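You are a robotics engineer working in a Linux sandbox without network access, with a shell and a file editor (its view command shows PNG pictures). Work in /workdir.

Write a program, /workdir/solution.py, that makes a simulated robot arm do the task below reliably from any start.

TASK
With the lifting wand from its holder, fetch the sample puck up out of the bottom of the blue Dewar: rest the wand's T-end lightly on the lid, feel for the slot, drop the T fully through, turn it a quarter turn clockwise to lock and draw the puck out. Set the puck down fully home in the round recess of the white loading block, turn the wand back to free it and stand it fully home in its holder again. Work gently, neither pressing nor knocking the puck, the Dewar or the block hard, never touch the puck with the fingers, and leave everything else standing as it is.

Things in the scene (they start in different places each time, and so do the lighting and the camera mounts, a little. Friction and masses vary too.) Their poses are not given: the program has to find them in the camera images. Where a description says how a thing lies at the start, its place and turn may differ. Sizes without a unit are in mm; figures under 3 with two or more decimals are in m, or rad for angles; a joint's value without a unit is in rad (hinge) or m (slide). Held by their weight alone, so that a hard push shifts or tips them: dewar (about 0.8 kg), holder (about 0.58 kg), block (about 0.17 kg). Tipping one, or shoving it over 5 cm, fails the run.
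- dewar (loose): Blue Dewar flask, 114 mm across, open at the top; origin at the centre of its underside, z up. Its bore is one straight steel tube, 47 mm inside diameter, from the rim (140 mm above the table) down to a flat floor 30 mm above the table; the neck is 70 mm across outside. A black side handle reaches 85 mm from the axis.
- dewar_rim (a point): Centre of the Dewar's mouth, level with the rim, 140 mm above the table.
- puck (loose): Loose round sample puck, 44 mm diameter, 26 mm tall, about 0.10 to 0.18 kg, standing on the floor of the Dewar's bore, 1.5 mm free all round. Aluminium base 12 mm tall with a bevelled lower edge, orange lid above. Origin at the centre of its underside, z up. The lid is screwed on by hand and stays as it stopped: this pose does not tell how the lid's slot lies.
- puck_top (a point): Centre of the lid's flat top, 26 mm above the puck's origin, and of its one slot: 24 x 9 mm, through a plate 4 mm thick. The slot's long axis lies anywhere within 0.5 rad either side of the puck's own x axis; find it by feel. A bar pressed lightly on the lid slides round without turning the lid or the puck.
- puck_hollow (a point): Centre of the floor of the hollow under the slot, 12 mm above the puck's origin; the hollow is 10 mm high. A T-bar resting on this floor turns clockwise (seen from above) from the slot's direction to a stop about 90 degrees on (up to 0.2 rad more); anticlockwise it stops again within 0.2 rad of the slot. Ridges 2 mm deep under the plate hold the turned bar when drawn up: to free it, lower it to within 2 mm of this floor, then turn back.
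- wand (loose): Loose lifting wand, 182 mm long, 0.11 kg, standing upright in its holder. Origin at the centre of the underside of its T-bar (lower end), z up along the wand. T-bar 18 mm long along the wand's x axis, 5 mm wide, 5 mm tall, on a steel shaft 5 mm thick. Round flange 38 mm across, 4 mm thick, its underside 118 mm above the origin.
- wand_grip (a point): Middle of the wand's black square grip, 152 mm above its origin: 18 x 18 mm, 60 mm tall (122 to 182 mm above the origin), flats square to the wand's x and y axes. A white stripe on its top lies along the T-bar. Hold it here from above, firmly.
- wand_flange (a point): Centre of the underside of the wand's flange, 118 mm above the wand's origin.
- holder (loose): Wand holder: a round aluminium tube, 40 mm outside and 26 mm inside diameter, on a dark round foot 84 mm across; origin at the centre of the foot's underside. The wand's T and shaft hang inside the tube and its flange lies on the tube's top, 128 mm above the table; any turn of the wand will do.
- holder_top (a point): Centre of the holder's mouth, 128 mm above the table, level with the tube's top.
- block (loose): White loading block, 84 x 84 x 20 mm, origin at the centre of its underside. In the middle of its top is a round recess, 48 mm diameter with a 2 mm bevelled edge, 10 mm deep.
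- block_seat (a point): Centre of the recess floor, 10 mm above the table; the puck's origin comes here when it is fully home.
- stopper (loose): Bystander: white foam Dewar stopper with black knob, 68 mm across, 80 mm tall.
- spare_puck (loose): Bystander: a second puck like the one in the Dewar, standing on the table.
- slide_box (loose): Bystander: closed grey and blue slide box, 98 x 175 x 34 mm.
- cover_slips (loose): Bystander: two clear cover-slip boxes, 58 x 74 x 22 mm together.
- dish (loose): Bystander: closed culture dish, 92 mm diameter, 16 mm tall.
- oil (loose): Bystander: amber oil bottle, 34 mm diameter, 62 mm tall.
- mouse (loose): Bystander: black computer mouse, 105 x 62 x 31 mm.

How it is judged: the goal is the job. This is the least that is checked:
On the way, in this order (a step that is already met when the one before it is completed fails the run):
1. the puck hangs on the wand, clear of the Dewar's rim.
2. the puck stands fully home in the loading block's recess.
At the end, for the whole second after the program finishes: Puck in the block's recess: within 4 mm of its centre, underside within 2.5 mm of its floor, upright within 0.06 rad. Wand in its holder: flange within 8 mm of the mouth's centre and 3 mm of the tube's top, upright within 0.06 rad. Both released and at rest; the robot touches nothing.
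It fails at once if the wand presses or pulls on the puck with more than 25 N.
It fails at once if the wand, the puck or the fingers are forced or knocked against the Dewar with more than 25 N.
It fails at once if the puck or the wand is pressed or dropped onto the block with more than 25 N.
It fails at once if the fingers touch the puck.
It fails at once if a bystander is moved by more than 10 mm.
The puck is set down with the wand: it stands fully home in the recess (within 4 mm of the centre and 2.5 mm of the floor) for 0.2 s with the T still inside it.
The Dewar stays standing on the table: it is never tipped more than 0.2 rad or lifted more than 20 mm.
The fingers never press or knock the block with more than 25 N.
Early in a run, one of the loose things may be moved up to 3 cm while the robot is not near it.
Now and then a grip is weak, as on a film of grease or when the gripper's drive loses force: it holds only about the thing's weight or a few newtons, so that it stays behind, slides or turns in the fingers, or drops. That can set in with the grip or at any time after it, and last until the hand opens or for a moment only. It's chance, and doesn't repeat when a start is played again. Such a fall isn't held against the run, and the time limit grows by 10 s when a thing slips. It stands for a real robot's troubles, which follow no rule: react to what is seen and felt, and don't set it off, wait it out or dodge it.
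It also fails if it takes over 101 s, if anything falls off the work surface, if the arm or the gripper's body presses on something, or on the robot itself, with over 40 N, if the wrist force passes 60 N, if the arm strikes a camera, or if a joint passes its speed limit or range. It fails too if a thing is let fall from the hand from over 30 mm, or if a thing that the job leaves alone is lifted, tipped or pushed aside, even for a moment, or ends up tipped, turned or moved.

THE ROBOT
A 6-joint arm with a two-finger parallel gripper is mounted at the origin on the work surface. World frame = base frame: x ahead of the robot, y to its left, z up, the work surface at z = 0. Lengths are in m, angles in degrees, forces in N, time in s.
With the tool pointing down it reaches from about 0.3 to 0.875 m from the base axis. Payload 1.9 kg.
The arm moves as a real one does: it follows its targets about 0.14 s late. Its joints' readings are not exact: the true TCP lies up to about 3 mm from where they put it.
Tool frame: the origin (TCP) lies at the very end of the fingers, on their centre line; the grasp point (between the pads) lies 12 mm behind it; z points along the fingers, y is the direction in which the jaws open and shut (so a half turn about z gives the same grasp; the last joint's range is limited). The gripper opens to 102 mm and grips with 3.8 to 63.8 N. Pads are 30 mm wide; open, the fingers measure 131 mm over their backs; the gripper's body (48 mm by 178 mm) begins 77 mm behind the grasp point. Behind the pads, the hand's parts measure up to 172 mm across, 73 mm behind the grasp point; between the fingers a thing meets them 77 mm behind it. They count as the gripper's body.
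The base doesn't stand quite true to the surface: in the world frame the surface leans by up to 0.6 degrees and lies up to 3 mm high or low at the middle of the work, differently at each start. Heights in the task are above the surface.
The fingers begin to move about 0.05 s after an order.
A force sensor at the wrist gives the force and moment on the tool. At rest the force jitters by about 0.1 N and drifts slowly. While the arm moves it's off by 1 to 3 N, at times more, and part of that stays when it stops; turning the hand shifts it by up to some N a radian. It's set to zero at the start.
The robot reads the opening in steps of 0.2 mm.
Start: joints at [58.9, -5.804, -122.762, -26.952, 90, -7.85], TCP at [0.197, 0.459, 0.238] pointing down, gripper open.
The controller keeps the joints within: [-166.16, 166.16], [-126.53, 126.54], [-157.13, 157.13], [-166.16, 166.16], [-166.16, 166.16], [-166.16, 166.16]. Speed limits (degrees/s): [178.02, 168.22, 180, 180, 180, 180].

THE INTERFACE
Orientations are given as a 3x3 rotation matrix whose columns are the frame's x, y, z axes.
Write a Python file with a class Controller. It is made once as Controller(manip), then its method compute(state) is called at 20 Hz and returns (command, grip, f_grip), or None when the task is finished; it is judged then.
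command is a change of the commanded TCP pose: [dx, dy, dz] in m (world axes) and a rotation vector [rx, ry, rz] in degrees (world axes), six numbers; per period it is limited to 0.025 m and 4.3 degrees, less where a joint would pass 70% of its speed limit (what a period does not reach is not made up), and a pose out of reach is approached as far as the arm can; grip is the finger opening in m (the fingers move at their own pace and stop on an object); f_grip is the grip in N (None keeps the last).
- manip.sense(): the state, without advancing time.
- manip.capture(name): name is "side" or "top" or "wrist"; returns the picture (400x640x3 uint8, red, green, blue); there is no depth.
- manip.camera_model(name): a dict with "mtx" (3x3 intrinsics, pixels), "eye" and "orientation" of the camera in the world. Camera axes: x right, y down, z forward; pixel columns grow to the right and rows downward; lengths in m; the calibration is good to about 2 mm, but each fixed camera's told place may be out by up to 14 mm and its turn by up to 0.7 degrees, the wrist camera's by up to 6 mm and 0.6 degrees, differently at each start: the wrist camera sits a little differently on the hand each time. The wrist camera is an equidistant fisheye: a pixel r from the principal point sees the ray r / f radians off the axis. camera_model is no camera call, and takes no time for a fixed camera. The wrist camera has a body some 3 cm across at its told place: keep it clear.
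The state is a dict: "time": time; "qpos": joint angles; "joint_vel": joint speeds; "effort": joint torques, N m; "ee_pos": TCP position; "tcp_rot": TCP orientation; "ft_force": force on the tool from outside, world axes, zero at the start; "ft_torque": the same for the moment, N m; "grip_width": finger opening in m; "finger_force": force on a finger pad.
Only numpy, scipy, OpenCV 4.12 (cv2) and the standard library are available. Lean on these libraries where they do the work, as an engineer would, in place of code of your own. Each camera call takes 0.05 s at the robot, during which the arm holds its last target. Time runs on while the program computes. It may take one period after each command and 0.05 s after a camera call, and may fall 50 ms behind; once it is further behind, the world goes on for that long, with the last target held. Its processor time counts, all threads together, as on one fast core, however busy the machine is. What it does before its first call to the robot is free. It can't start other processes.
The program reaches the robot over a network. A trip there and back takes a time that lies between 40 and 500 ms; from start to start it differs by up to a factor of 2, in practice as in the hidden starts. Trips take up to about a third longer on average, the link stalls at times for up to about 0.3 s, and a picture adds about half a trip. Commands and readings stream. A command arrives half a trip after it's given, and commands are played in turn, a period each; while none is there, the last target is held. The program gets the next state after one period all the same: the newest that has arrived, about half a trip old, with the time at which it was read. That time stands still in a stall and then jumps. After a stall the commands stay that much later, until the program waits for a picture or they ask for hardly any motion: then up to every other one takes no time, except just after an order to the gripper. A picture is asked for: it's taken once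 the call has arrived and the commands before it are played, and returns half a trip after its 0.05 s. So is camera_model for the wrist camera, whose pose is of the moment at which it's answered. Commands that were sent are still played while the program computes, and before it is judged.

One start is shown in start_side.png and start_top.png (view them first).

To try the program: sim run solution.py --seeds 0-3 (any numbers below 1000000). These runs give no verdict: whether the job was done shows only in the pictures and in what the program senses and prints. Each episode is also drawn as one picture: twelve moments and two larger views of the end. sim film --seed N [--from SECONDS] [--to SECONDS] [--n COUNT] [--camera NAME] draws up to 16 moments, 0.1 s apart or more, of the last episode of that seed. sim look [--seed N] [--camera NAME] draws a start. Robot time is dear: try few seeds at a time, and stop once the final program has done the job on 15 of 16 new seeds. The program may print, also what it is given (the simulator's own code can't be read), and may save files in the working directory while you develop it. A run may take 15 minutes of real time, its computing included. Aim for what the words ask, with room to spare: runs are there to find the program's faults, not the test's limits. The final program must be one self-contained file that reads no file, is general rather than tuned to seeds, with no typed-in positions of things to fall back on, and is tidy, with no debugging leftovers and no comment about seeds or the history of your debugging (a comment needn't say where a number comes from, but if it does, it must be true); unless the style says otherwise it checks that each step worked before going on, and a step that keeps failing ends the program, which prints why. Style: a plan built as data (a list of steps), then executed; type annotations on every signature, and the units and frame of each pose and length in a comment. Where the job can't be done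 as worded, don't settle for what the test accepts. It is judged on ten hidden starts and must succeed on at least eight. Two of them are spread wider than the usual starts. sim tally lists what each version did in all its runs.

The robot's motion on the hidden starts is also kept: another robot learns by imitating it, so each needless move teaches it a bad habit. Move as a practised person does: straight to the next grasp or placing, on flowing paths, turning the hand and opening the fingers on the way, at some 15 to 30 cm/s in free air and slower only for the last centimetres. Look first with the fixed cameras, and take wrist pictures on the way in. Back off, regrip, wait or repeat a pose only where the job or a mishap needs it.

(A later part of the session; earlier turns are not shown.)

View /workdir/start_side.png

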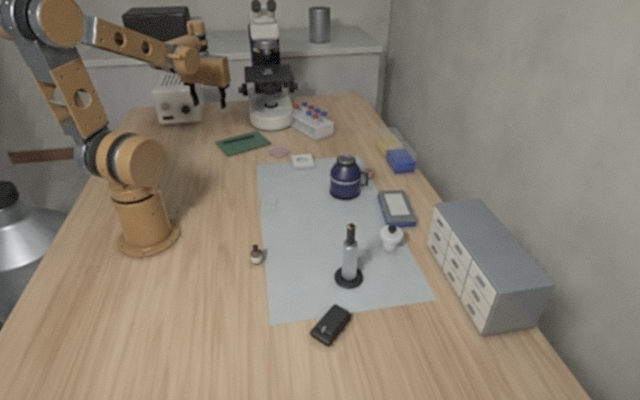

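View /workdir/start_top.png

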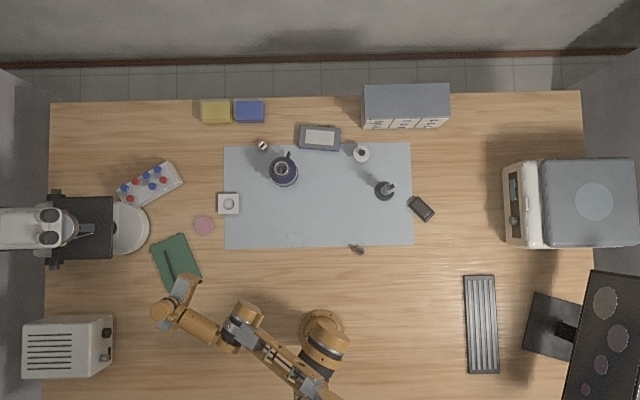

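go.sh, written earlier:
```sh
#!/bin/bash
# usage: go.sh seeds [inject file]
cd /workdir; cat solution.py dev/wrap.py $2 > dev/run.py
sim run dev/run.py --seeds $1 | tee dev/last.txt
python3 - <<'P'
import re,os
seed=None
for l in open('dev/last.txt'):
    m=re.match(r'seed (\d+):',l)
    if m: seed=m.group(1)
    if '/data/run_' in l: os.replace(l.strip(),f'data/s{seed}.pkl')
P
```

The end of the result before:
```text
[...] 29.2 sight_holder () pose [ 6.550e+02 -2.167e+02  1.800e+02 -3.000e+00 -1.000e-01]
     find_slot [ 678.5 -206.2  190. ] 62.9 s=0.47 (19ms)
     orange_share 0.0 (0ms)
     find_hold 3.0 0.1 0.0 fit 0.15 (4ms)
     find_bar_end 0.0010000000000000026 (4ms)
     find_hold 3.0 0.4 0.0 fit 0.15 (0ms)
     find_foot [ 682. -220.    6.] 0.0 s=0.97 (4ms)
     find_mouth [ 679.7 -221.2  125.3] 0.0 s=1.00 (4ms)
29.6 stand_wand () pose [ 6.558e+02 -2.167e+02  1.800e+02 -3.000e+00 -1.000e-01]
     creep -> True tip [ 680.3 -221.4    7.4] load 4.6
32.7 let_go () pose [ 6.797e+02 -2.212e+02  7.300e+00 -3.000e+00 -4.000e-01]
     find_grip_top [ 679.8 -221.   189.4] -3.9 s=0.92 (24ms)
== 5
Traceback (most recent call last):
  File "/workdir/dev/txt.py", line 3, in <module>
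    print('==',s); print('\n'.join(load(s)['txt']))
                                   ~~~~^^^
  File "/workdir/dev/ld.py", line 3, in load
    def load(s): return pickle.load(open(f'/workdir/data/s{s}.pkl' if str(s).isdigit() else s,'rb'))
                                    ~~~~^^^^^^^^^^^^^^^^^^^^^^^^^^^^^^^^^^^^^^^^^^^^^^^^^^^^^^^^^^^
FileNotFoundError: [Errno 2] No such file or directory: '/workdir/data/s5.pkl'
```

```bash
cd /workdir; ls data/run_*; mv data/run_*.pkl data/s5.pkl; sed -i 's/^_LOG=/np.set_printoptions(suppress=True)\n_LOG=/; s/s._n%100==0/s._n%20==0/' dev/wrap.py; python3 dev/txt.py 5 6 7 | grep -v orange; python3 dev/plot.py data/s5.pkl 0 40; python3 dev/pics.py 5
```

View /workdir/dev/m.png

```text
data/run_1799215749315737_-1882108.pkl
== 5
0.0 survey () pose [197.  458.8  97.9  66.8   0. ]
     calibrate_mount (array([-4. , -2.9, -2.1]), 0.9) (16ms)
     survey_table {'dewar': array([ 524., -240.]), 'block': array([520., 160.]), 'holder': array([624.,   0.])} (248ms)
0.0 take_wand ('holder', 0.01) pose [197.  458.8  97.9  66.8   0. ]
     find_foot [622.   4.   6.] 0.0 s=0.96 (3ms)
     find_grip_top [622.9   1.9 192. ] 137.4 s=0.94 (16ms)
5.5 carry ('holder', 'dewar') pose [622.9   1.9  10.  -42.6   0. ]
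8.0 sight_dewar () pose [ 501.3 -250.6  180.    25.     0. ]
     find_hold 5.8 0.0 0.0 fit 0.35 (0ms)
     find_bar_end 0.0022000000000000023 (4ms)
     find_hold 6.5 0.7 0.0 fit 0.34 (4ms)
     find_rim [ 528.5 -238.5  135.2] 0.0 s=0.96 (4ms)
     find_slot [ 529.3 -236.8   51.2] 147.9 s=0.87 (24ms)
8.4 rest_on_lid () pose [ 503.  -249.8  173.5   25.     0. ]
     creep -> True tip [ 530.1 -237.6   47.9] load 6.8
     find_hold 6.5 0.7 0.0 fit 0.29 (0ms)
12.4 feel_for_slot () pose [ 529.3 -236.8   47.2   -7.1   -0.7]
     creep -> True tip [ 530.1 -238.1   47.4] load 7.6
     creep -> False tip [ 531.1 -233.8   47.4] load 0.3
19.2 drop_through () pose [ 531.  -234.1   45.   -33.9   -0.7]
     creep -> True tip [ 532.2 -234.5   34.3] load 7.3
     find_hold 6.5 0.7 0.0 fit 0.30 (0ms)
21.2 lock () pose [ 531.  -234.1   33.6  -32.1   -0.7]
23.1 carry ('dewar', 'block') pose [ 531.  -234.1   35.4 -134.1   -0.7]
26.0 sight_block () pose [ 536.4  178.9  180.  -130.9   -0.7]
     find_slot [539.3 180.  189.8] -41.1 s=0.95 (16ms)
     find_hold 6.3 0.7 0.0 fit 0.21 (4ms)
     find_slot [539.3 179.9 189.8] -41.1 s=0.95 (8ms)
     find_block [495.8 176.6  15.3] 78.0 s=0.93 (44ms)
26.5 seat_puck () pose [ 536.4  178.9  180.  -130.9   -0.7]
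     creep -> True tip [493.5 175.2  17.9] load 8.3
     find_hold 6.5 0.7 0.0 fit 0.21 (0ms)
     find_block [493.8 175.2  15.3] 78.1 s=0.72 (23ms)
     find_slot [494.8 176.5  31.9] -40.7 s=0.95 (20ms)
30.4 unlock () pose [ 492.3  175.    17.3 -130.9   -0.7]
32.2 draw_free () pose [494.8 176.5  18.9 -40.7  -0.7]
== 6
0.0 survey () pose [197.  458.7  97.7  66.7   0. ]
     calibrate_mount (array([-0.3, -3.2,  4.4]), 0.92) (14ms)
     survey_table {'dewar': array([ 572., -212.]), 'block': array([580., 380.]), 'holder': array([600.,   0.])} (251ms)
0.0 take_wand ('holder', 0.01) pose [197.  458.7  97.7  66.7   0. ]
     find_foot [598.  10.   6.] 0.0 s=0.96 (2ms)
     find_grip_top [601.8   8.3 192. ] 150.2 s=0.91 (20ms)
5.2 carry ('holder', 'dewar') pose [601.8   8.3  10.  -29.8   0. ]
7.5 sight_dewar () pose [ 549.3 -222.6  180.    25.     0. ]
     find_hold -0.2 0.0 0.0 fit 0.25 (0ms)
     find_bar_end -0.0011999999999999988 (4ms)
     find_hold -0.5 -0.4 0.0 fit 0.25 (0ms)
     find_rim [ 573.5 -201.   141.5] 0.0 s=0.98 (8ms)
     find_slot [ 572.3 -200.2   57.5] 165.7 s=0.88 (23ms)
7.8 rest_on_lid () pose [ 548.5 -223.   180.5   25.     0. ]
     creep -> True tip [ 572.8 -200.5   57.1] load 4.2
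     find_hold -0.5 -0.4 0.0 fit 0.27 (0ms)
11.1 feel_for_slot () pose [ 5.723e+02 -2.002e+02  5.660e+01  1.070e+01  4.000e-01]
     creep -> False tip [ 572.3 -200.4   56.2] load -0.2
12.2 drop_through () pose [ 5.723e+02 -2.002e+02  5.420e+01 -6.100e+00  4.000e-01]
     creep -> True tip [ 573.2 -200.5   43.5] load 5.8
     find_hold -0.5 -0.4 0.0 fit 0.27 (0ms)
14.2 lock () pose [ 5.723e+02 -2.002e+02  4.270e+01 -1.430e+01  4.000e-01]
16.0 carry ('dewar', 'block') pose [ 5.723e+02 -2.002e+02  4.440e+01 -1.163e+02  4.000e-01]
19.6 sight_block () pose [ 5.905e+02  4.027e+02  1.800e+02 -1.148e+02  4.000e-01]
     find_slot [590.  401.2 190. ] -20.3 s=0.96 (19ms)
     find_hold -0.5 -0.4 0.0 fit 0.22 (0ms)
     find_slot [590.  401.2 190. ] -20.3 s=0.96 (10ms)
     find_block [609.7 390.2  21.5] 16.1 s=0.75 (44ms)
19.9 seat_puck () pose [ 5.905e+02  4.027e+02  1.800e+02 -1.148e+02  4.000e-01]
     creep -> True tip [610.1 392.4  24.1] load 8.9
     find_hold -0.7 -0.4 0.0 fit 0.22 (0ms)
     find_block [609.1 389.7  21.5] 15.8 s=0.78 (24ms)
     find_slot [609.3 390.6  38.2] -20.3 s=0.96 (23ms)
24.0 unlock () pose [ 6.091e+02  3.918e+02  2.290e+01 -1.148e+02  4.000e-01]
25.8 draw_free () pose [ 6.093e+02  3.906e+02  2.510e+01 -2.030e+01  4.000e-01]
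26.5 carry ('block', 'holder') pose [ 6.093e+02  3.906e+02  4.610e+01 -2.030e+01  4.000e-01]
29.1 sight_holder () pose [ 5.746e+02  1.870e+01  1.800e+02 -2.030e+01  4.000e-01]
     find_slot [596.5  21.3 190.3] 48.6 s=0.56 (20ms)
     find_hold -0.5 -0.4 0.0 fit 0.25 (4ms)
     find_bar_end -0.00039999999999999845 (4ms)
     find_hold -0.7 -0.5 0.0 fit 0.25 (0ms)
     find_foot [600.  10.   6.] 0.0 s=0.99 (4ms)
     find_mouth [601.3   8.6 129.7] 0.0 s=1.00 (4ms)
29.5 stand_wand () pose [ 5.743e+02  1.880e+01  1.803e+02 -2.030e+01  4.000e-01]
     creep -> True tip [602.4   8.4  12. ] load 8.2
32.7 let_go () pose [ 6.013e+02  8.600e+00  1.120e+01 -2.030e+01  5.000e-01]
     find_grip_top [603.    8.8 194. ] 159.7 s=0.94 (23ms)
== 7
0.0 survey () pose [197.  458.7  97.7  66.8   0. ]
     calibrate_mount (array([-0.7,  1. ,  1.4]), 0.92) (12ms)
     survey_table {'dewar': array([ 616., -228.]), 'block': array([616., -12.]), 'holder': array([504., 228.])} (247ms)
0.0 take_wand ('holder', 0.01) pose [197.  458.7  97.7  66.8   0. ]
     find_foot [498. 230.   6.] 0.0 s=0.91 (2ms)
     find_grip_top [499.5 228.8 192. ] -5.3 s=0.97 (21ms)
4.7 carry ('holder', 'dewar') pose [499.5 228.8  10.   -5.3   0. ]
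7.8 sight_dewar () pose [ 593.3 -238.6  180.    25.     0. ]
     find_hold 1.5 0.0 0.0 fit 0.20 (2ms)
     find_bar_end -0.0011999999999999988 (4ms)
     find_hold 1.0 -0.4 0.0 fit 0.20 (0ms)
     find_rim [ 608.5 -224.   140.2] 0.0 s=0.94 (4ms)
     find_slot [ 608.3 -223.    56.2] 20.0 s=0.93 (20ms)
8.3 rest_on_lid () pose [ 592.5 -239.   179.    25.     0. ]
     creep -> True tip [ 609.2 -223.4   52.2] load 5.9
     find_hold 0.8 -0.4 0.0 fit 0.22 (2ms)
12.6 feel_for_slot () pose [ 6.083e+02 -2.230e+02  5.100e+01  4.500e+01  4.000e-01]
     creep -> False tip [ 608.3 -223.3   51.1] load -0.0
13.8 drop_through () pose [ 6.083e+02 -2.230e+02  4.890e+01  2.960e+01  4.000e-01]
     creep -> True tip [ 609.6 -223.4   39. ] load 7.3
     find_hold 1.0 -0.4 0.0 fit 0.24 (0ms)
15.7 lock () pose [ 6.083e+02 -2.230e+02  3.780e+01  2.000e+01  4.000e-01]
17.6 carry ('dewar', 'block') pose [ 6.083e+02 -2.230e+02  3.970e+01 -8.200e+01  4.000e-01]
19.9 sight_block () pose [ 6.125e+02  1.280e+01  1.800e+02 -8.200e+01  4.000e-01]
     find_slot [612.9  11.2 189.5] 14.3 s=0.93 (16ms)
     find_hold -0.2 -0.4 0.0 fit 0.23 (0ms)
     find_slot [612.9  11.2 189.5] 14.4 s=0.94 (8ms)
     find_block [600.1 -13.8  18.6] 80.1 s=0.80 (45ms)
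20.3 seat_puck () pose [ 6.125e+02  1.280e+01  1.800e+02 -8.200e+01  4.000e-01]
     creep -> True tip [600.5 -13.3  20.6] load 9.0
     find_hold -1.0 -0.4 0.0 fit 0.23 (0ms)
     find_block [599.4 -14.2  18.6] 80.2 s=0.75 (23ms)
     find_slot [600.5 -13.6  34.7] 13.2 s=0.94 (20ms)
24.4 unlock () pose [ 5.991e+02 -1.290e+01  1.950e+01 -8.200e+01  4.000e-01]
26.2 draw_free () pose [ 6.005e+02 -1.360e+01  2.130e+01  1.320e+01  4.000e-01]
26.9 carry ('block', 'holder') pose [ 6.005e+02 -1.360e+01  4.230e+01  1.320e+01  4.000e-01]
29.1 sight_holder () pose [4.737e+02 2.243e+02 1.800e+02 1.320e+01 4.000e-01]
     find_slot [492.5 243.5 190.1] 75.6 s=0.49 (19ms)
     find_hold 0.8 -0.4 0.0 fit 0.23 (0ms)
     find_bar_end 0.0008000000000000021 (4ms)
     find_hold 1.3 -0.1 0.0 fit 0.23 (0ms)
     find_foot [498. 230.   6.] 0.0 s=0.98 (0ms)
     find_mouth [498.9 228.8 128.1] 0.0 s=1.00 (8ms)
29.6 stand_wand () pose [4.743e+02 2.245e+02 1.798e+02 1.320e+01 4.000e-01]
     creep -> True tip [500.2 229.2  10. ] load 7.8
32.9 let_go () pose [4.989e+02 2.288e+02 9.100e+00 1.320e+01 1.000e-01]
     find_grip_top [499.3 229.2 192. ] 12.4 s=0.95 (23ms)
```

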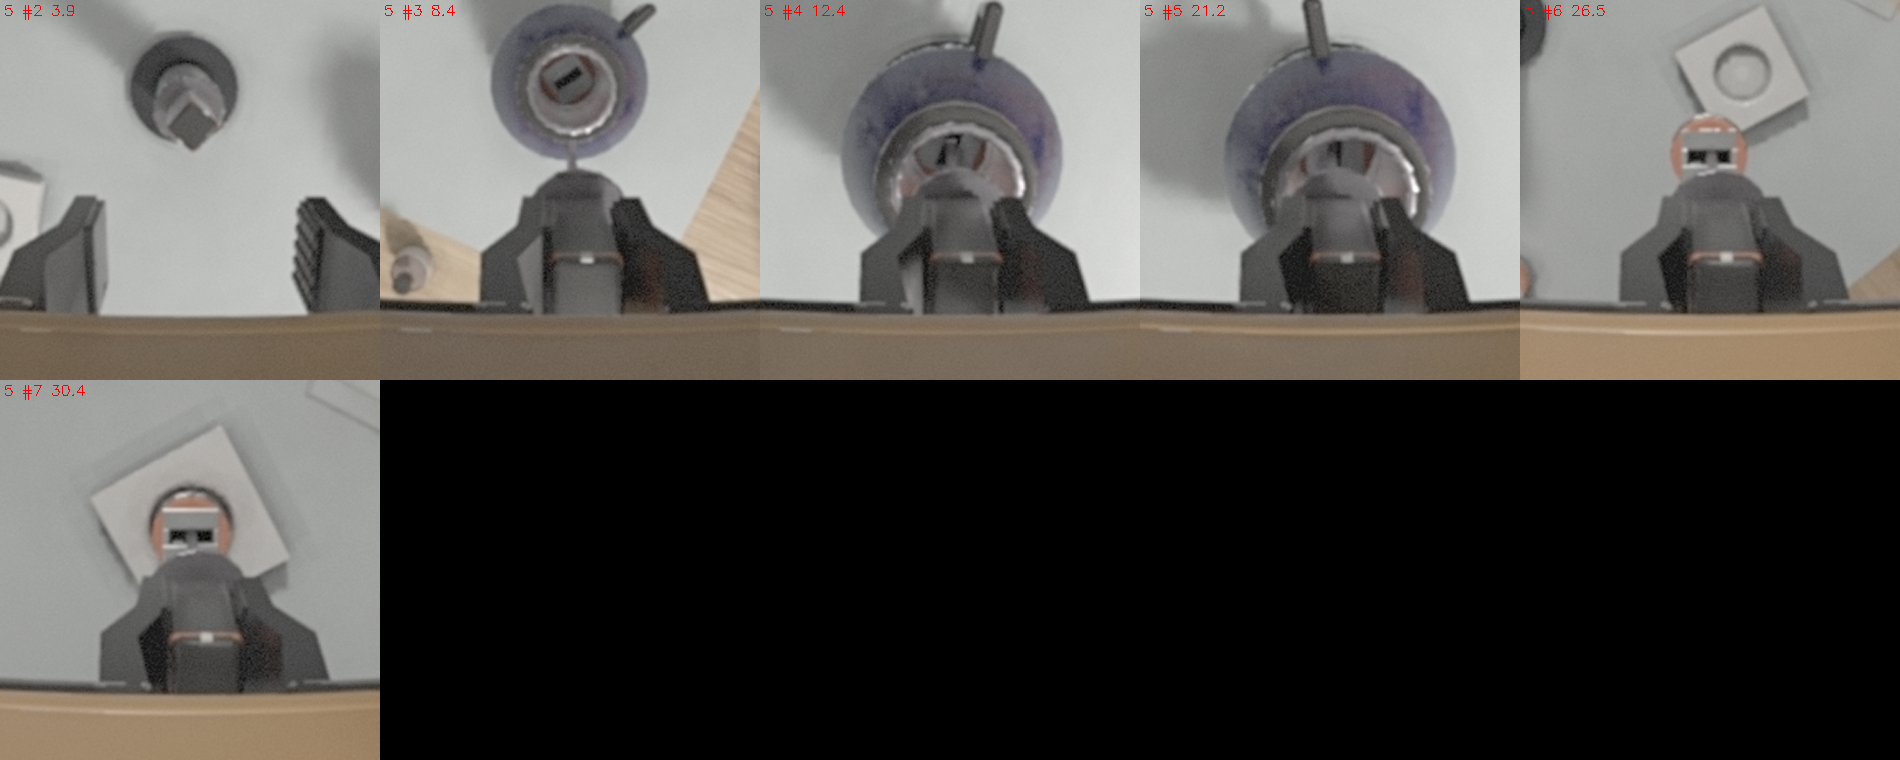

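```bash
cd /workdir; cat > dev/t11.py <<'E'
from t5 import *
from vis import show
I=[]
for a in sys.argv[1:]:
    s,k=a.split(':'); d=load(s); V=views(s); kk,v,st=V[int(k)-2]
    h=[c for c in d['calls'] if c[0]=='find_hold' and c[1]<=int(k)][-1][6]; h=Hold(*h)
    im=cv2.resize(((d['pics'][int(k)][1][110:310,250:420,::-1]/255.)**.6*255).astype(np.uint8),None,fx=3.5,fy=3.5,interpolation=cv2.INTER_CUBIC)
    a_=np.linspace(0,6.28,30)
    P=[h.point(.019*np.cos(a_),.019*np.sin(a_),.122),h.point(np.array([9,9,-9,-9,9])*1e-3,np.array([9,-9,9,-9,0])*1e-3,.182),h.point(np.array([9,9,-9,-9])*1e-3,np.array([2.5,-2.5,2.5,-2.5])*1e-3,.004)]
    for p in v.project(np.vstack(P)): cv2.circle(im,tuple(np.rint((p-[250,110]+.5)*3.5).astype(int).tolist()),1,(0,255,0),-1)
    A=st['tcp_rot']; w=replace(v,eye=st['ee_pos']+A@v.eye,axes=A@v.axes)
    sl=[c for c in d['calls'] if c[0]=='find_slot' and c[1]<=int(k)][-1][6]
    for p in w.project(rectangle(sl[0],SLOT_SIZE,sl[1])[0]): cv2.circle(im,tuple(np.rint((p-[250,110]+.5)*3.5).astype(int).tolist()),1,(0,0,255),-1)
    I.append(im); print(a,st['time'],st['joint_vel'])
tile(I,3)
E
python3 dev/t11.py 5:3 5:4 5:5 5:6 5:7 7:4
```

View /workdir/dev/m.png

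View /workdir/dev/p.png

```text
5:3 8.4167 [-0.   0.5 -0.  -0.2  0.1 -0.2]
5:4 12.3667 [ 0.  -0.   0.  -0.  -0.1 -0. ]
5:5 21.2167 [-0.  -0.1  0.   0.3 -0.  -0.1]
5:6 26.4667 [-0.2  0.3  0.2 -0.1 -0.   0.1]
5:7 30.45 [ 0.  -0.1  0.   0.5 -0.   0. ]
7:4 12.6083 [ 0.  -0.  -0.   0.1  0.  -0. ]
```

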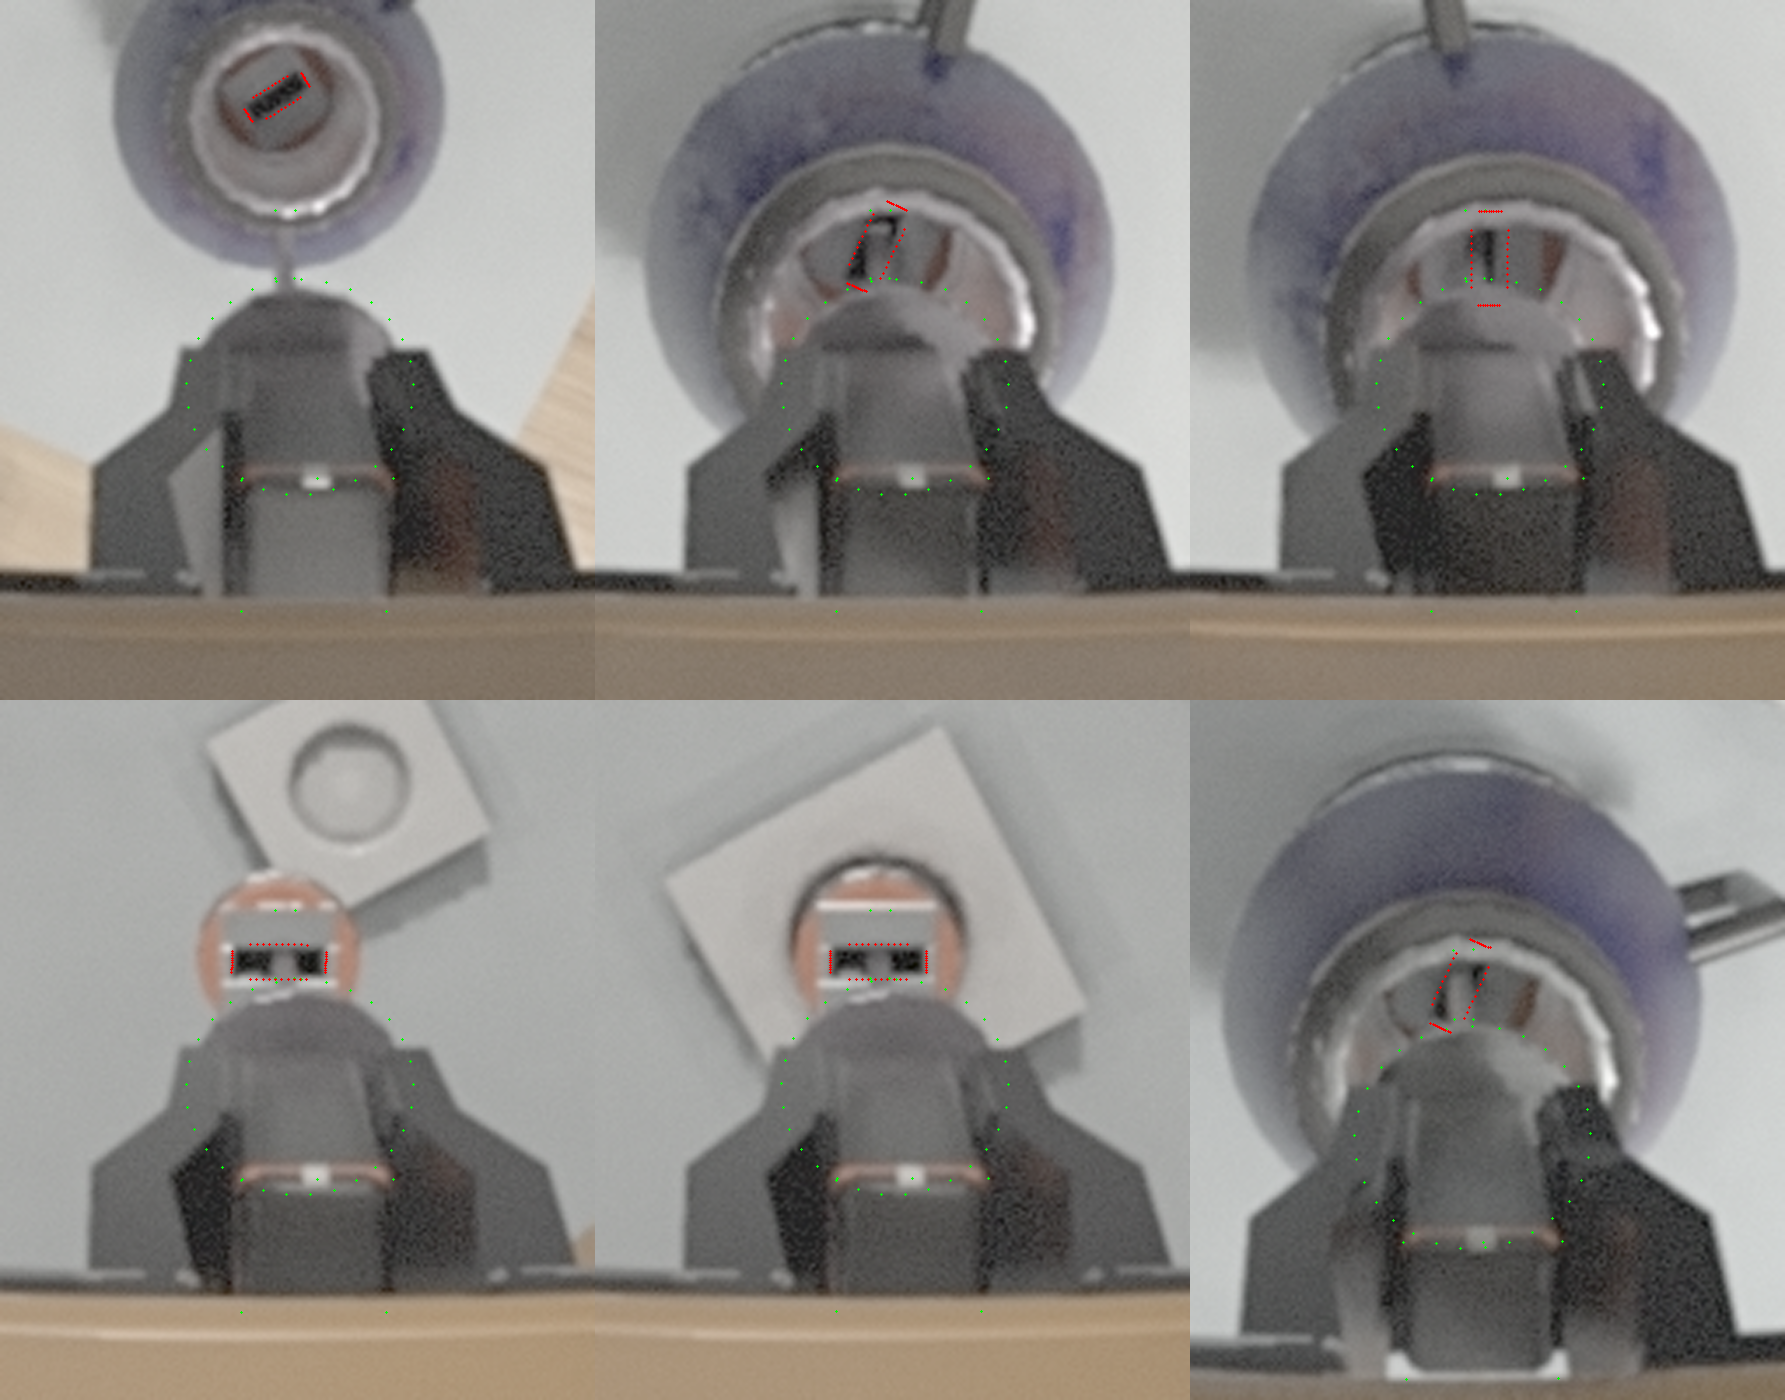

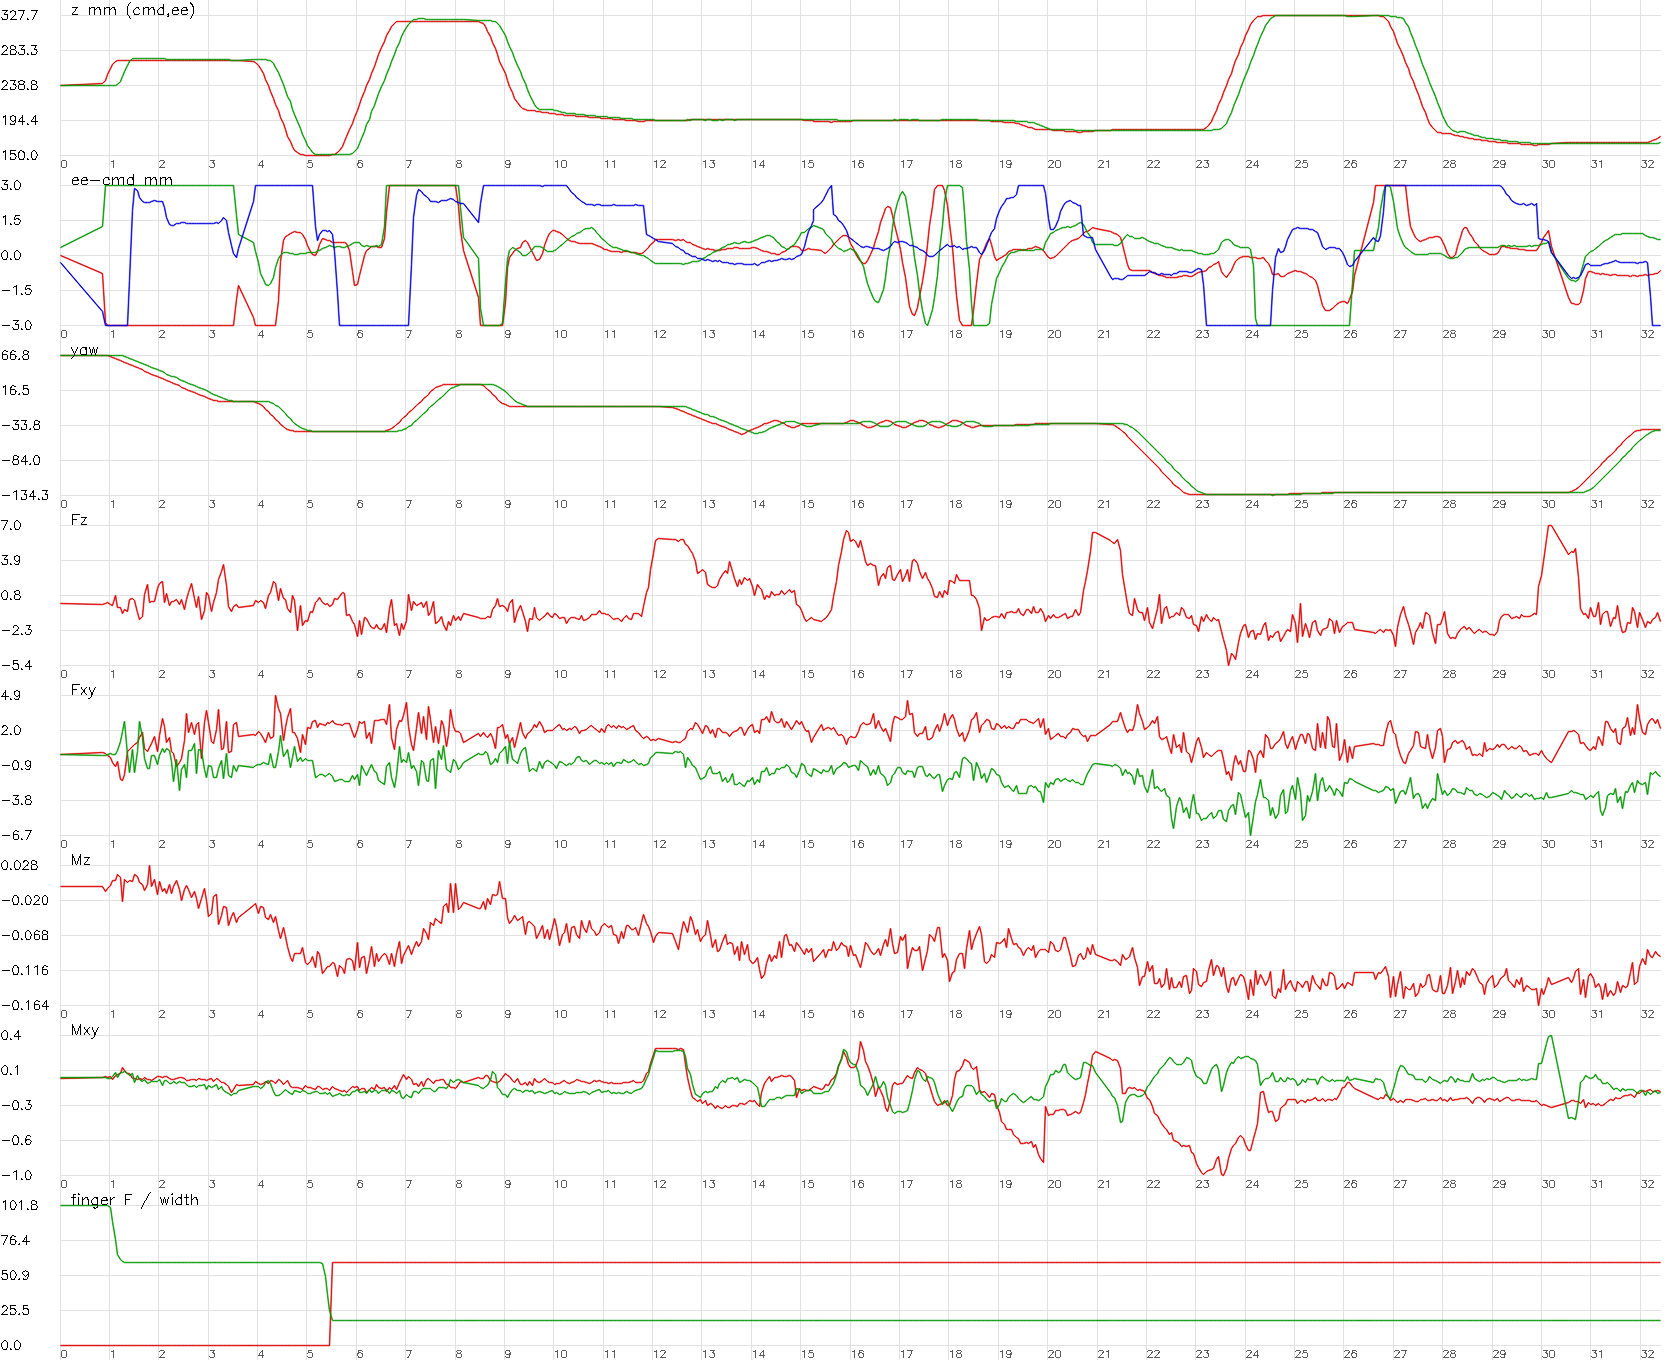

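```bash
cd /workdir; python3 - <<'E'
import sys; sys.path.insert(0,'dev')
from ed import Ed
e=Ed()
e.between('def find_bar_end(','def find_lean(','''def find_bar_end(view: View, hold: Hold) -> Optional[float]:
    """How far the T-bar's end lies beyond where `hold` puts it, in a tool-frame view.

    None unless the bar stands out against a plain background.
    """
    step, gap = 0.0002, 10
    offsets = np.arange(-0.006, 0.006, step)
    points = hold.point(BAR_LENGTH / 2 + offsets, np.array([[-0.005], [0.0], [0.005]]), 0.004)
    left, bar, right = np.dstack([np.exp(view.sample(points, layer)) for layer in cv2.split(view.colour)])
    background = (left + right) / 2
    bar, background = (np.linalg.norm(c[gap:] - c[:-gap], axis=1) for c in (bar - background, background))
    best = int(bar.argmax())
    clear = bar[best] > max(14.0, 1.5 * background.max()) and 0 < best < len(bar) - 1
    return float(offsets[best] + gap * step / 2) if clear else None


''')
e.rep("(0.0172, 0.0188)","(0.0177, 0.0193)")
e.rep("LOOK_BACK = 0.025 ","LOOK_BACK = 0.045 ")
e.rep('''        together = [s._replace(begin=begin, duration=duration, ramp=min(RAMP, duration / 2)) for s in (across, turn)]
''','''        together = [s._replace(begin=begin, duration=duration, ramp=min(RAMP, duration / 2)) for s in (across, turn)]
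        if begin == 0 and duration > rise.duration:
            rise = together[0]._replace(change=rise.change)
''')
e.rep('''            self.places[thing] = at_height(foot.place, 0.0)
            top =''','''            error = at_height(foot.place - base, 0.0)
            self.places[thing] = at_height(foot.place, self.places[thing][2])
            if first:  # the top camera is out by about as much for the other things
                self.places["dewar"] = self.places["dewar"] + 0.8 * error
                self.places["block"] = self.places["block"] + 0.8 * error
            top =''')
e.between('    def feel_for_slot(','    def drop_through(','''    def feel_for_slot(self) -> Action:
        """Turn the resting T-bar clockwise until it sinks in; failing that, slide it about."""
        centre, first, lid = self.pose[:2].copy(), self.pose[3], self.tip()[2]
        seen = self.slot.score > 0
        span = LAND_TURN + 10 if seen else 190.0
        path = [(centre, first - a) for a in np.arange(0, span, FEEL_SPEED * PERIOD)]
        if seen:
            path += [(centre, yaw) for yaw in np.linspace(first - span, self.slot.angle, 7)]
            path += search_path(centre, self.slot.angle)
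        felt = yield from self.feel(path)
        if felt is None:
            raise Setback("the slot is not felt")
        felt -= 7  # the bar sinks in before it is quite in line
        angle = self.slot.angle if seen and abs(felt - self.slot.angle) < 20 else felt
        self.slot = Found(at_height(self.pose, lid), angle, 1.0)

''')
e.between('    def touch_down(','    def touch_down(','''    def feel(self, path: Sequence[tuple[Array, float]]) -> Action:
        """Slide the lightly resting T-bar along a path of (x and y, yaw) until it sinks into an opening.

        Returns the yaw at which it did, or None.
        """
        centre, top, light = path[0][0], self.tip()[2], 0
        for place, yaw in path:
            self.pose[:2], self.pose[3] = place, yaw
            self.pose[2] += np.clip(2e-5 * (self.load() - REST_FORCE), -1e-4, 2e-4)
            yield from self.tick()
            light = light + 1 if self.load() < 0.3 * REST_FORCE else 0
            if light == 2:
                felt, light = yaw + wrap(bearing(self.state["tcp_rot"][:, 0]) - yaw, 360), 0
                if np.any(place != centre):  # the opening's middle lies a little further out
                    out = self.tip()[:2] - centre
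                    self.pose[:2] = centre + out * (1 + 0.001 / max(np.linalg.norm(out), 0.001))
                if not (yield from self.creep(top, top - 0.0028, 1.2)):
                    return felt
        return None

''')
e.between('# ---------------------------------------------------------------- pictures','# ---------------------------------------------------------------- pictures','''def search_path(centre: Array, yaw: float) -> list[tuple[Array, float]]:
    """Places (x and y) and yaws, one a period: to and fro along the T-bar, then a widening spiral."""
    to_and_fro = [0.0035 * np.sin(a) * heading(yaw) for a in np.linspace(0, 2 * np.pi, 50)]
    spiral = [0.005 * u * heading(yaw + 1080 * u) for u in np.sqrt(np.linspace(0, 1, 110))]
    return [(centre + offset[:2], yaw) for offset in to_and_fro + spiral]


''')
e.between('    def stand_wand(','    def let_go(','''    def enter_holder(self) -> Action:
        """Ease the T-bar into the holder's mouth, feeling for it if the bar meets the tube's top."""
        mouth = self.places["holder"] + MOUTH_Z * UP
        yield from self.descend(self.upright(mouth + 0.004 * UP), mouth[2] + 0.008)
        if (yield from self.creep(-np.inf, mouth[2] - 0.007, 1.5)):
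            if (yield from self.feel(search_path(self.pose[:2].copy(), self.pose[3]))) is None:
                raise Setback("the holder's mouth is not felt")
            self.places["holder"] = at_height(self.pose, self.places["holder"][2])

    def stand_wand(self) -> Action:
        goal = self.places["holder"] + STOWED_TIP_Z * UP
        margin = 0.006
        yield from self.go(self.upright(at_height(goal, min(self.pose[2], goal[2] + margin))), BORE_SPEED)
        if not (yield from self.creep(goal[2], goal[2] - margin - 0.002, 1.2)):
            self.track_wand(self.photograph(), self.tip())
        if abs(self.tip()[2] - goal[2]) > margin:
            raise Setback("the flange found no rest on the holder")

''')
e.rep('''    Step("stand the wand in its holder",''','''    Step("enter the holder", "enter_holder", (), "carry the wand to its holder", BACK_IN_HOLDER),
    Step("stand the wand in its holder",''')
e.rep("0.28, 0.16, 0.005","0.28, 0.16, 0.004")
e.rep("speed = CREEP_SPEED + 1.2 * np.clip(self.pose[2] - expected - 0.002, 0.0, 0.008)","speed = CREEP_SPEED + 1.4 * np.clip(self.pose[2] - expected - 0.0015, 0.0, 0.008)")
e.save()
E
cat > dev/t6.py <<'E'
from t5 import *
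for s in sys.argv[1:]:
  V=views(s)
  for k,v,st in (V[1],V[-2]):
    a=find_hold(v,Hold(),.02,None); b=find_hold(v,Hold(.03),.001,None); r=find_bar_end(v,a)
    print(s,k,'%.2f fit %.2f | free %.1f %.1f'%(a.slide*1e3,top_fit(v,Hold(np.array([[a.slide]])))[0],b.slide*1e3,b.tilt),r and round(r*1e3,1))
E
python3 dev/t6.py 1 2 3 4 5 6 7; dev/go.sh 5,8,9,10; python3 dev/txt.py 5 8 9 10 | grep -v -e orange -e calib
```

```text
1 3 2.25 fit 0.26 | free 1.0 -1.0 None
1 8 2.25 fit 0.30 | free 1.0 -1.0 -2.6
2 3 0.00 fit 0.24 | free -0.5 -0.5 -1.2
2 8 0.00 fit 0.24 | free 0.0 0.0 -1.0
3 3 2.50 fit 0.19 | free 2.5 0.0 0.4
3 8 2.50 fit 0.16 | free 2.5 0.0 1.4
4 3 1.75 fit 0.18 | free 0.5 -1.0 None
4 8 2.75 fit 0.18 | free 1.5 -1.0 None
5 3 5.75 fit 0.35 | free 4.5 -1.0 None
5 6 5.75 fit 0.22 | free 3.0 -2.0 None
6 3 -0.25 fit 0.25 | free -1.5 -1.0 -1.2
6 8 -0.25 fit 0.25 | free -3.0 -2.0 None
7 3 1.50 fit 0.20 | free 1.0 -0.5 -1.2
7 8 1.25 fit 0.23 | free 0.5 -0.5 None
seed 5: ran (39.06 s, 0.47 s of it while the program computed)
  peaks (forces smoothed over 0.04 s; joint_speed as a share of its limit): {'wrist_N': 6.81, 'joint_speed': 0.51}
  printed:
    Done at 37.6 s.
    /workdir/data/run_1799215873733298_-1882108.pkl
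seed 8: ran (38.46 s, 0.46 s of it while the program computed)
  peaks (forces smoothed over 0.04 s; joint_speed as a share of its limit): {'wrist_N': 5.2, 'joint_speed': 0.4}
  printed:
    Done at 37.1 s.
    /workdir/data/run_1799215873862658_-1854755.pkl
seed 9: ran (37.54 s, 0.48 s of it while the program computed)
  peaks (forces smoothed over 0.04 s; joint_speed as a share of its limit): {'wrist_N': 5.46, 'joint_speed': 0.4}
  printed:
    Done at 36.1 s.
    /workdir/data/run_1799215873857409_-1842560.pkl
seed 10: ran (37.87 s, 0.47 s of it while the program computed)
  peaks (forces smoothed over 0.04 s; joint_speed as a share of its limit): {'wrist_N': 5.36, 'joint_speed': 0.42}
  printed:
    Done at 36.5 s.
    /workdir/data/run_1799215873906230_-1566376.pkl
seed 5 drawn, picture: /workdir/pics/film_20_5.png
seed 8 drawn, picture: /workdir/pics/film_20_8.png
seed 9 drawn, picture: /workdir/pics/film_20_9.png
seed 10 drawn, picture: /workdir/pics/film_20_10.png
4 run
== 5
0.0 survey () pose [197.  458.8  97.9  66.8   0. ]
     survey_table {'dewar': array([ 524., -240.]), 'block': array([520., 160.]), 'holder': array([624.,   0.])} (260ms)
0.0 take_wand ('holder', 0.01) pose [197.  458.8  97.9  66.8   0. ]
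     find_foot [622.   4.   6.] 0.0 s=0.99 (4ms)
     find_grip_top [622.7   2.4 192. ] 138.4 s=0.82 (20ms)
5.5 carry ('holder', 'dewar') pose [622.7   2.4  10.  -41.6   0. ]
8.0 sight_dewar () pose [ 481.6 -255.8  180.    25.     0. ]
     find_hold 6.8 0.0 0.0 fit 0.30 (0ms)
     find_bar_end None (4ms)
     find_rim [ 527.9 -238.3  134.8] 0.0 s=0.93 (4ms)
     find_slot [ 528.7 -236.5   50.8] 149.0 s=0.84 (23ms)
8.4 rest_on_lid () pose [ 481.6 -255.8  173.2   25.     0. ]
     creep -> True tip [ 529.4 -236.6   47.5] load 4.6
     find_hold 6.8 0.0 0.0 fit 0.26 (0ms)
12.8 feel_for_slot () pose [ 528.7 -236.5   47.    -6.     0. ]
     creep -> False tip [ 528.7 -235.2   46.9] load -0.3
15.6 drop_through () pose [ 529.  -235.8   44.6  -31.     0. ]
     creep -> True tip [ 529.6 -236.4   33.9] load 5.5
     find_hold 6.8 0.0 0.0 fit 0.26 (0ms)
17.7 lock () pose [ 529.  -235.8   33.3  -31.     0. ]
19.6 carry ('dewar', 'block') pose [ 529.  -235.8   34.9 -133.     0. ]
22.6 sight_block () pose [ 547.6  197.4  180.  -130.5    0. ]
     find_slot [548.7 196.2 189.9] -44.5 s=0.95 (20ms)
     find_hold 6.8 0.0 0.0 fit 0.21 (0ms)
     find_slot [548.7 196.3 189.9] -44.4 s=0.95 (15ms)
     find_block [495.8 176.6  14.9] 78.0 s=1.00 (48ms)
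23.1 seat_puck () pose [ 547.6  197.4  180.  -130.5    0. ]
     creep -> True tip [495.2 177.6  17.5] load 7.9
     find_hold 5.8 0.0 0.0 fit 0.20 (0ms)
     find_block [493.9 175.6  14.9] 78.0 s=0.75 (25ms)
     find_slot [494.9 176.3  31.5] -46.2 s=0.96 (24ms)
27.3 unlock () pose [ 494.   177.2   16.9 -130.5    0. ]
28.9 draw_free () pose [494.9 176.3  18.4 -46.2   0. ]
29.7 carry ('block', 'holder') pose [494.9 176.3  39.4 -46.2   0. ]
31.5 sight_holder () pose [590.8  36.5 180.  -46.2   0. ]
     find_slot [614.3  18.2 190.2] 38.2 s=0.69 (22ms)
     find_hold 6.8 0.0 0.0 fit 0.24 (0ms)
     find_bar_end -0.001600000000000006 (0ms)
     find_hold 6.3 -0.5 0.0 fit 0.24 (0ms)
     find_foot [622.   6.   6.] 0.0 s=0.98 (4ms)
     find_mouth [621.7   3.2 122.2] 0.0 s=1.00 (4ms)
32.0 enter_holder () pose [589.9  37.4 180.5 -46.2   0. ]
     creep -> False tip [621.6   3.6 119.2] load -0.0
33.5 stand_wand () pose [621.7   3.2 114.6 -46.2   0.5]
     creep -> True tip [622.4   2.8   4.6] load 5.6
36.2 let_go () pose [621.7   3.2   4.1 -46.2   0.5]
     find_grip_top [622.2   2.8 186.6] 133.5 s=0.95 (27ms)
== 8
0.0 survey () pose [197.  458.8  97.9  66.7   0. ]
     survey_table {'dewar': array([440.,  12.]), 'block': array([584., 144.]), 'holder': array([ 448., -332.])} (268ms)
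0.0 take_wand ('holder', 0.01) pose [197.  458.8  97.9  66.7   0. ]
     find_foot [ 450. -316.    6.] 0.0 s=0.98 (3ms)
     find_grip_top [ 451.1 -317.6  192. ] 148.5 s=0.86 (20ms)
6.0 carry ('holder', 'dewar') pose [ 451.1 -317.6   10.   -31.5    0. ]
8.6 sight_dewar () pose [400.8   5.8 180.   25.    0. ]
     find_hold 0.3 0.0 0.0 fit 0.19 (0ms)
     find_bar_end None (3ms)
     find_rim [438.1  19.3 140.6] 0.0 s=0.98 (4ms)
     find_slot [436.4  20.1  56.6] 17.4 s=0.83 (24ms)
8.9 rest_on_lid () pose [400.8   5.8 179.7  25.    0. ]
     creep -> True tip [436.9  19.8  56.3] load 4.1
     find_hold 0.3 0.0 0.0 fit 0.19 (0ms)
12.3 feel_for_slot () pose [436.4  20.1  56.   42.4   0. ]
     creep -> False tip [436.9  18.5  55.3] load -0.5
14.9 drop_through () pose [437.   19.1  53.4  17.4   0. ]
     creep -> True tip [437.8  19.   42.7] load 5.0
     find_hold 0.3 0.0 0.0 fit 0.18 (2ms)
16.9 lock () pose [437.   19.1  42.2  17.4   0. ]
18.9 carry ('dewar', 'block') pose [437.   19.1  43.7 -84.6   0. ]
21.1 sight_block () pose [581.3 201.6 180.  -84.6   0. ]
     find_slot [581.7 200.9 190. ] 10.4 s=0.93 (18ms)
     find_hold 0.0 0.0 0.0 fit 0.23 (0ms)
     find_slot [581.7 200.9 190. ] 10.4 s=0.93 (8ms)
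     find_block [596.9 160.2  20.6] 79.1 s=0.95 (44ms)
21.4 seat_puck () pose [581.3 201.6 180.  -84.6   0. ]
     creep -> True tip [596.7 161.2  21.9] load 5.3
     find_hold 0.0 0.0 0.0 fit 0.24 (0ms)
     find_block [596.2 157.7  20.6] 78.9 s=0.75 (26ms)
     find_slot [595.9 160.4  35.9] 8.1 s=0.94 (26ms)
25.6 unlock () pose [595.8 161.2  21.4 -84.6   0. ]
27.4 draw_free () pose [595.9 160.4  22.7   8.1   0. ]
28.1 carry ('block', 'holder') pose [595.9 160.4  43.7   8.1   0. ]
31.1 sight_holder () pose [ 405.5 -322.4  180.     8.1    0. ]
     find_slot [ 385.7 -316.1  190.1] 121.8 s=0.35 (23ms)
     find_hold 1.0 0.0 0.0 fit 0.14 (4ms)
     find_bar_end -0.0014000000000000063 (0ms)
     find_hold 0.8 -0.4 0.0 fit 0.13 (0ms)
     find_foot [ 448. -316.    6.] 0.0 s=0.99 (4ms)
     find_mouth [ 449.8 -317.1  128.9] 0.0 s=0.98 (7ms)
31.5 enter_holder () pose [ 404.3 -322.5  179.5    8.1    0. ]
     creep -> False tip [ 449.7 -317.2  125.4] load 0.1
33.0 stand_wand () pose [ 449.8 -317.1  121.5    8.1    0.4]
     creep -> True tip [ 450.4 -317.4   10.6] load 3.1
35.8 let_go () pose [ 449.8 -317.1   10.2    8.1    0.4]
     find_grip_top [ 450.1 -316.7  192.6] 7.7 s=0.91 (23ms)
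== 9
0.0 survey () pose [197.  458.8  97.9  66.8   0. ]
     survey_table {'dewar': array([ 564., -256.]), 'block': array([ 664., -132.]), 'holder': array([608., 336.])} (267ms)
0.0 take_wand ('holder', 0.01) pose [197.  458.8  97.9  66.8   0. ]
     find_foot [586. 330.   6.] 0.0 s=0.93 (3ms)
     find_grip_top [588.6 326.2 192. ] 3.3 s=0.91 (20ms)
4.6 carry ('holder', 'dewar') pose [588.6 326.2  10.    3.3   0. ]
8.2 sight_dewar () pose [ 505.6 -279.8  180.    25.     0. ]
     find_hold 2.8 0.0 0.0 fit 0.23 (0ms)
     find_bar_end None (0ms)
     find_rim [ 550.9 -258.3  139.2] 0.0 s=0.98 (4ms)
     find_slot [ 550.7 -257.    55.2] 30.7 s=0.72 (24ms)
8.6 rest_on_lid () pose [ 505.6 -279.8  177.2   25.     0. ]
     creep -> True tip [ 551.1 -257.6   56.1] load 4.9
     find_hold 3.0 0.0 0.0 fit 0.29 (0ms)
11.7 feel_for_slot () pose [ 550.7 -257.    55.8   55.7    0. ]
     creep -> False tip [ 550.8 -256.4   55.2] load -0.4
14.4 drop_through () pose [ 550.9 -256.1   53.2   30.7    0. ]
     creep -> True tip [ 551.4 -257.    42.4] load 4.8
     find_hold 2.8 0.0 0.0 fit 0.28 (0ms)
16.4 lock () pose [ 550.9 -256.1   42.    30.7    0. ]
18.3 carry ('dewar', 'block') pose [ 550.9 -256.1   43.4  -71.3    0. ]
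20.3 sight_block () pose [631.9 -94.2 180.  -71.3   0. ]
     find_slot [631.9 -94.  189.6] 23.7 s=0.89 (20ms)
     find_hold 2.8 0.0 0.0 fit 0.27 (0ms)
     find_slot [631.9 -94.  189.6] 23.6 s=0.90 (8ms)
     find_block [ 668.5 -126.4   19.9] 70.3 s=1.00 (44ms)
20.7 seat_puck () pose [631.9 -94.2 180.  -71.3   0. ]
     creep -> True tip [ 669.2 -127.2   21.1] load 6.4
     find_hold 2.8 0.0 0.0 fit 0.28 (0ms)
     find_block [ 668.9 -127.8   19.9] 70.4 s=0.82 (23ms)
     find_slot [ 668.2 -126.2   35.1] 24.2 s=0.92 (23ms)
25.0 unlock () pose [ 668.2 -127.    20.5  -71.3    0. ]
26.8 draw_free () pose [ 668.2 -126.2   22.3   24.2    0. ]
27.5 carry ('block', 'holder') pose [ 668.2 -126.2   43.3   24.2    0. ]
30.4 sight_holder () pose [545.  311.5 180.   24.2   0. ]
     find_slot [571.1 330.6 190. ] 97.9 s=0.43 (20ms)
     find_hold 2.8 0.0 0.0 fit 0.20 (0ms)
     find_bar_end -0.002200000000000005 (0ms)
     find_hold 2.0 -0.7 0.0 fit 0.20 (0ms)
     find_foot [586. 330.   6.] 0.0 s=0.98 (4ms)
     find_mouth [586.7 328.6 126.3] 0.0 s=0.98 (8ms)
30.8 enter_holder () pose [543.3 310.8 180.8  24.2   0. ]
     creep -> False tip [586.7 328.6 122.9] load -0.1
32.3 stand_wand () pose [586.7 328.6 118.9  24.2   0.7]
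     creep -> True tip [587.2 328.9   9. ] load 5.1
34.9 let_go () pose [586.7 328.6   8.5  24.2   0.7]
     find_grip_top [587.5 329.7 191. ] 23.9 s=0.85 (24ms)
== 10
0.0 survey () pose [196.9 458.7  97.7  66.8   0. ]
     survey_table {'dewar': array([ 580., -276.]), 'block': array([572., -28.]), 'holder': array([524., 368.])} (275ms)
0.0 take_wand ('holder', 0.01) pose [196.9 458.7  97.7  66.8   0. ]
     find_foot [522. 356.   6.] 0.0 s=0.98 (0ms)
     find_grip_top [524.2 356.6 192. ] 141.3 s=0.87 (16ms)
4.5 carry ('holder', 'dewar') pose [524.2 356.6  10.  -38.7   0. ]
8.3 sight_dewar () pose [ 537.6 -304.6  180.    25.     0. ]
     find_hold 2.3 0.0 0.0 fit 0.23 (0ms)
     find_bar_end None (3ms)
     find_rim [ 581.9 -281.6  139.5] 0.0 s=0.98 (4ms)
     find_slot [ 581.3 -280.2   55.5] 130.9 s=0.82 (24ms)
8.6 rest_on_lid () pose [ 537.6 -304.6  177.7   25.     0. ]
     creep -> True tip [ 581.9 -280.2   51.6] load 3.6
     find_hold 2.3 0.0 0.0 fit 0.28 (0ms)
12.9 feel_for_slot () pose [ 581.3 -280.2   51.   -24.1    0. ]
     creep -> False tip [ 581.4 -280.2   49.9] load -0.1
14.5 drop_through () pose [ 581.3 -280.2   48.6  -47.9    0. ]
     creep -> True tip [ 582.  -280.6   37.8] load 4.3
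     find_hold 2.3 0.0 0.0 fit 0.27 (0ms)
16.6 lock () pose [ 581.3 -280.2   37.2  -49.1    0. ]
18.4 carry ('dewar', 'block') pose [ 581.3 -280.2   38.7 -151.1    0. ]
20.8 sight_block () pose [ 609.8  -15.8  180.  -151.1    0. ]
     find_slot [611.1 -14.9 189.6] -54.0 s=0.95 (19ms)
     find_hold 2.3 0.0 0.0 fit 0.27 (4ms)
     find_slot [611.1 -14.9 189.6] -53.9 s=0.95 (8ms)
     find_block [584.2 -50.3  17.1] 82.7 s=0.97 (46ms)
21.1 seat_puck () pose [ 609.8  -15.8  180.  -151.1    0. ]
     creep -> True tip [582.8 -51.7  18.8] load 5.1
     find_hold 1.5 0.0 0.0 fit 0.26 (0ms)
     find_block [583.2 -50.5  17.1] 82.4 s=0.78 (24ms)
     find_slot [584.  -49.8  32.8] -54.8 s=0.94 (22ms)
25.3 unlock () pose [ 582.1  -51.3   18.2 -151.1    0. ]
27.1 draw_free () pose [584.  -49.8  19.5 -54.8   0. ]
27.8 carry ('block', 'holder') pose [584.  -49.8  40.5 -54.8   0. ]
30.6 sight_holder () pose [496.1 392.8 180.  -54.8   0. ]
     find_slot [515.6 369.7 190.5] 25.3 s=0.66 (19ms)
     find_hold 2.3 0.0 0.0 fit 0.25 (0ms)
     find_bar_end -0.0014000000000000063 (0ms)
     find_hold 1.3 -0.4 0.0 fit 0.25 (4ms)
     find_foot [522. 358.   6.] 0.0 s=0.98 (0ms)
     find_mouth [523.8 357.2 126.6] 0.0 s=1.00 (8ms)
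31.0 enter_holder () pose [495.4 393.7 181.  -54.8   0. ]
     creep -> False tip [523.8 357.2 123.4] load -0.1
32.5 stand_wand () pose [523.8 357.2 119.2 -54.8   0.4]
     creep -> True tip [524.4 357.6   9.7] load 6.3
35.2 let_go () pose [523.8 357.2   9.  -54.8   0.4]
     find_grip_top [525.1 356.9 191.7] 125.0 s=0.93 (26ms)
```

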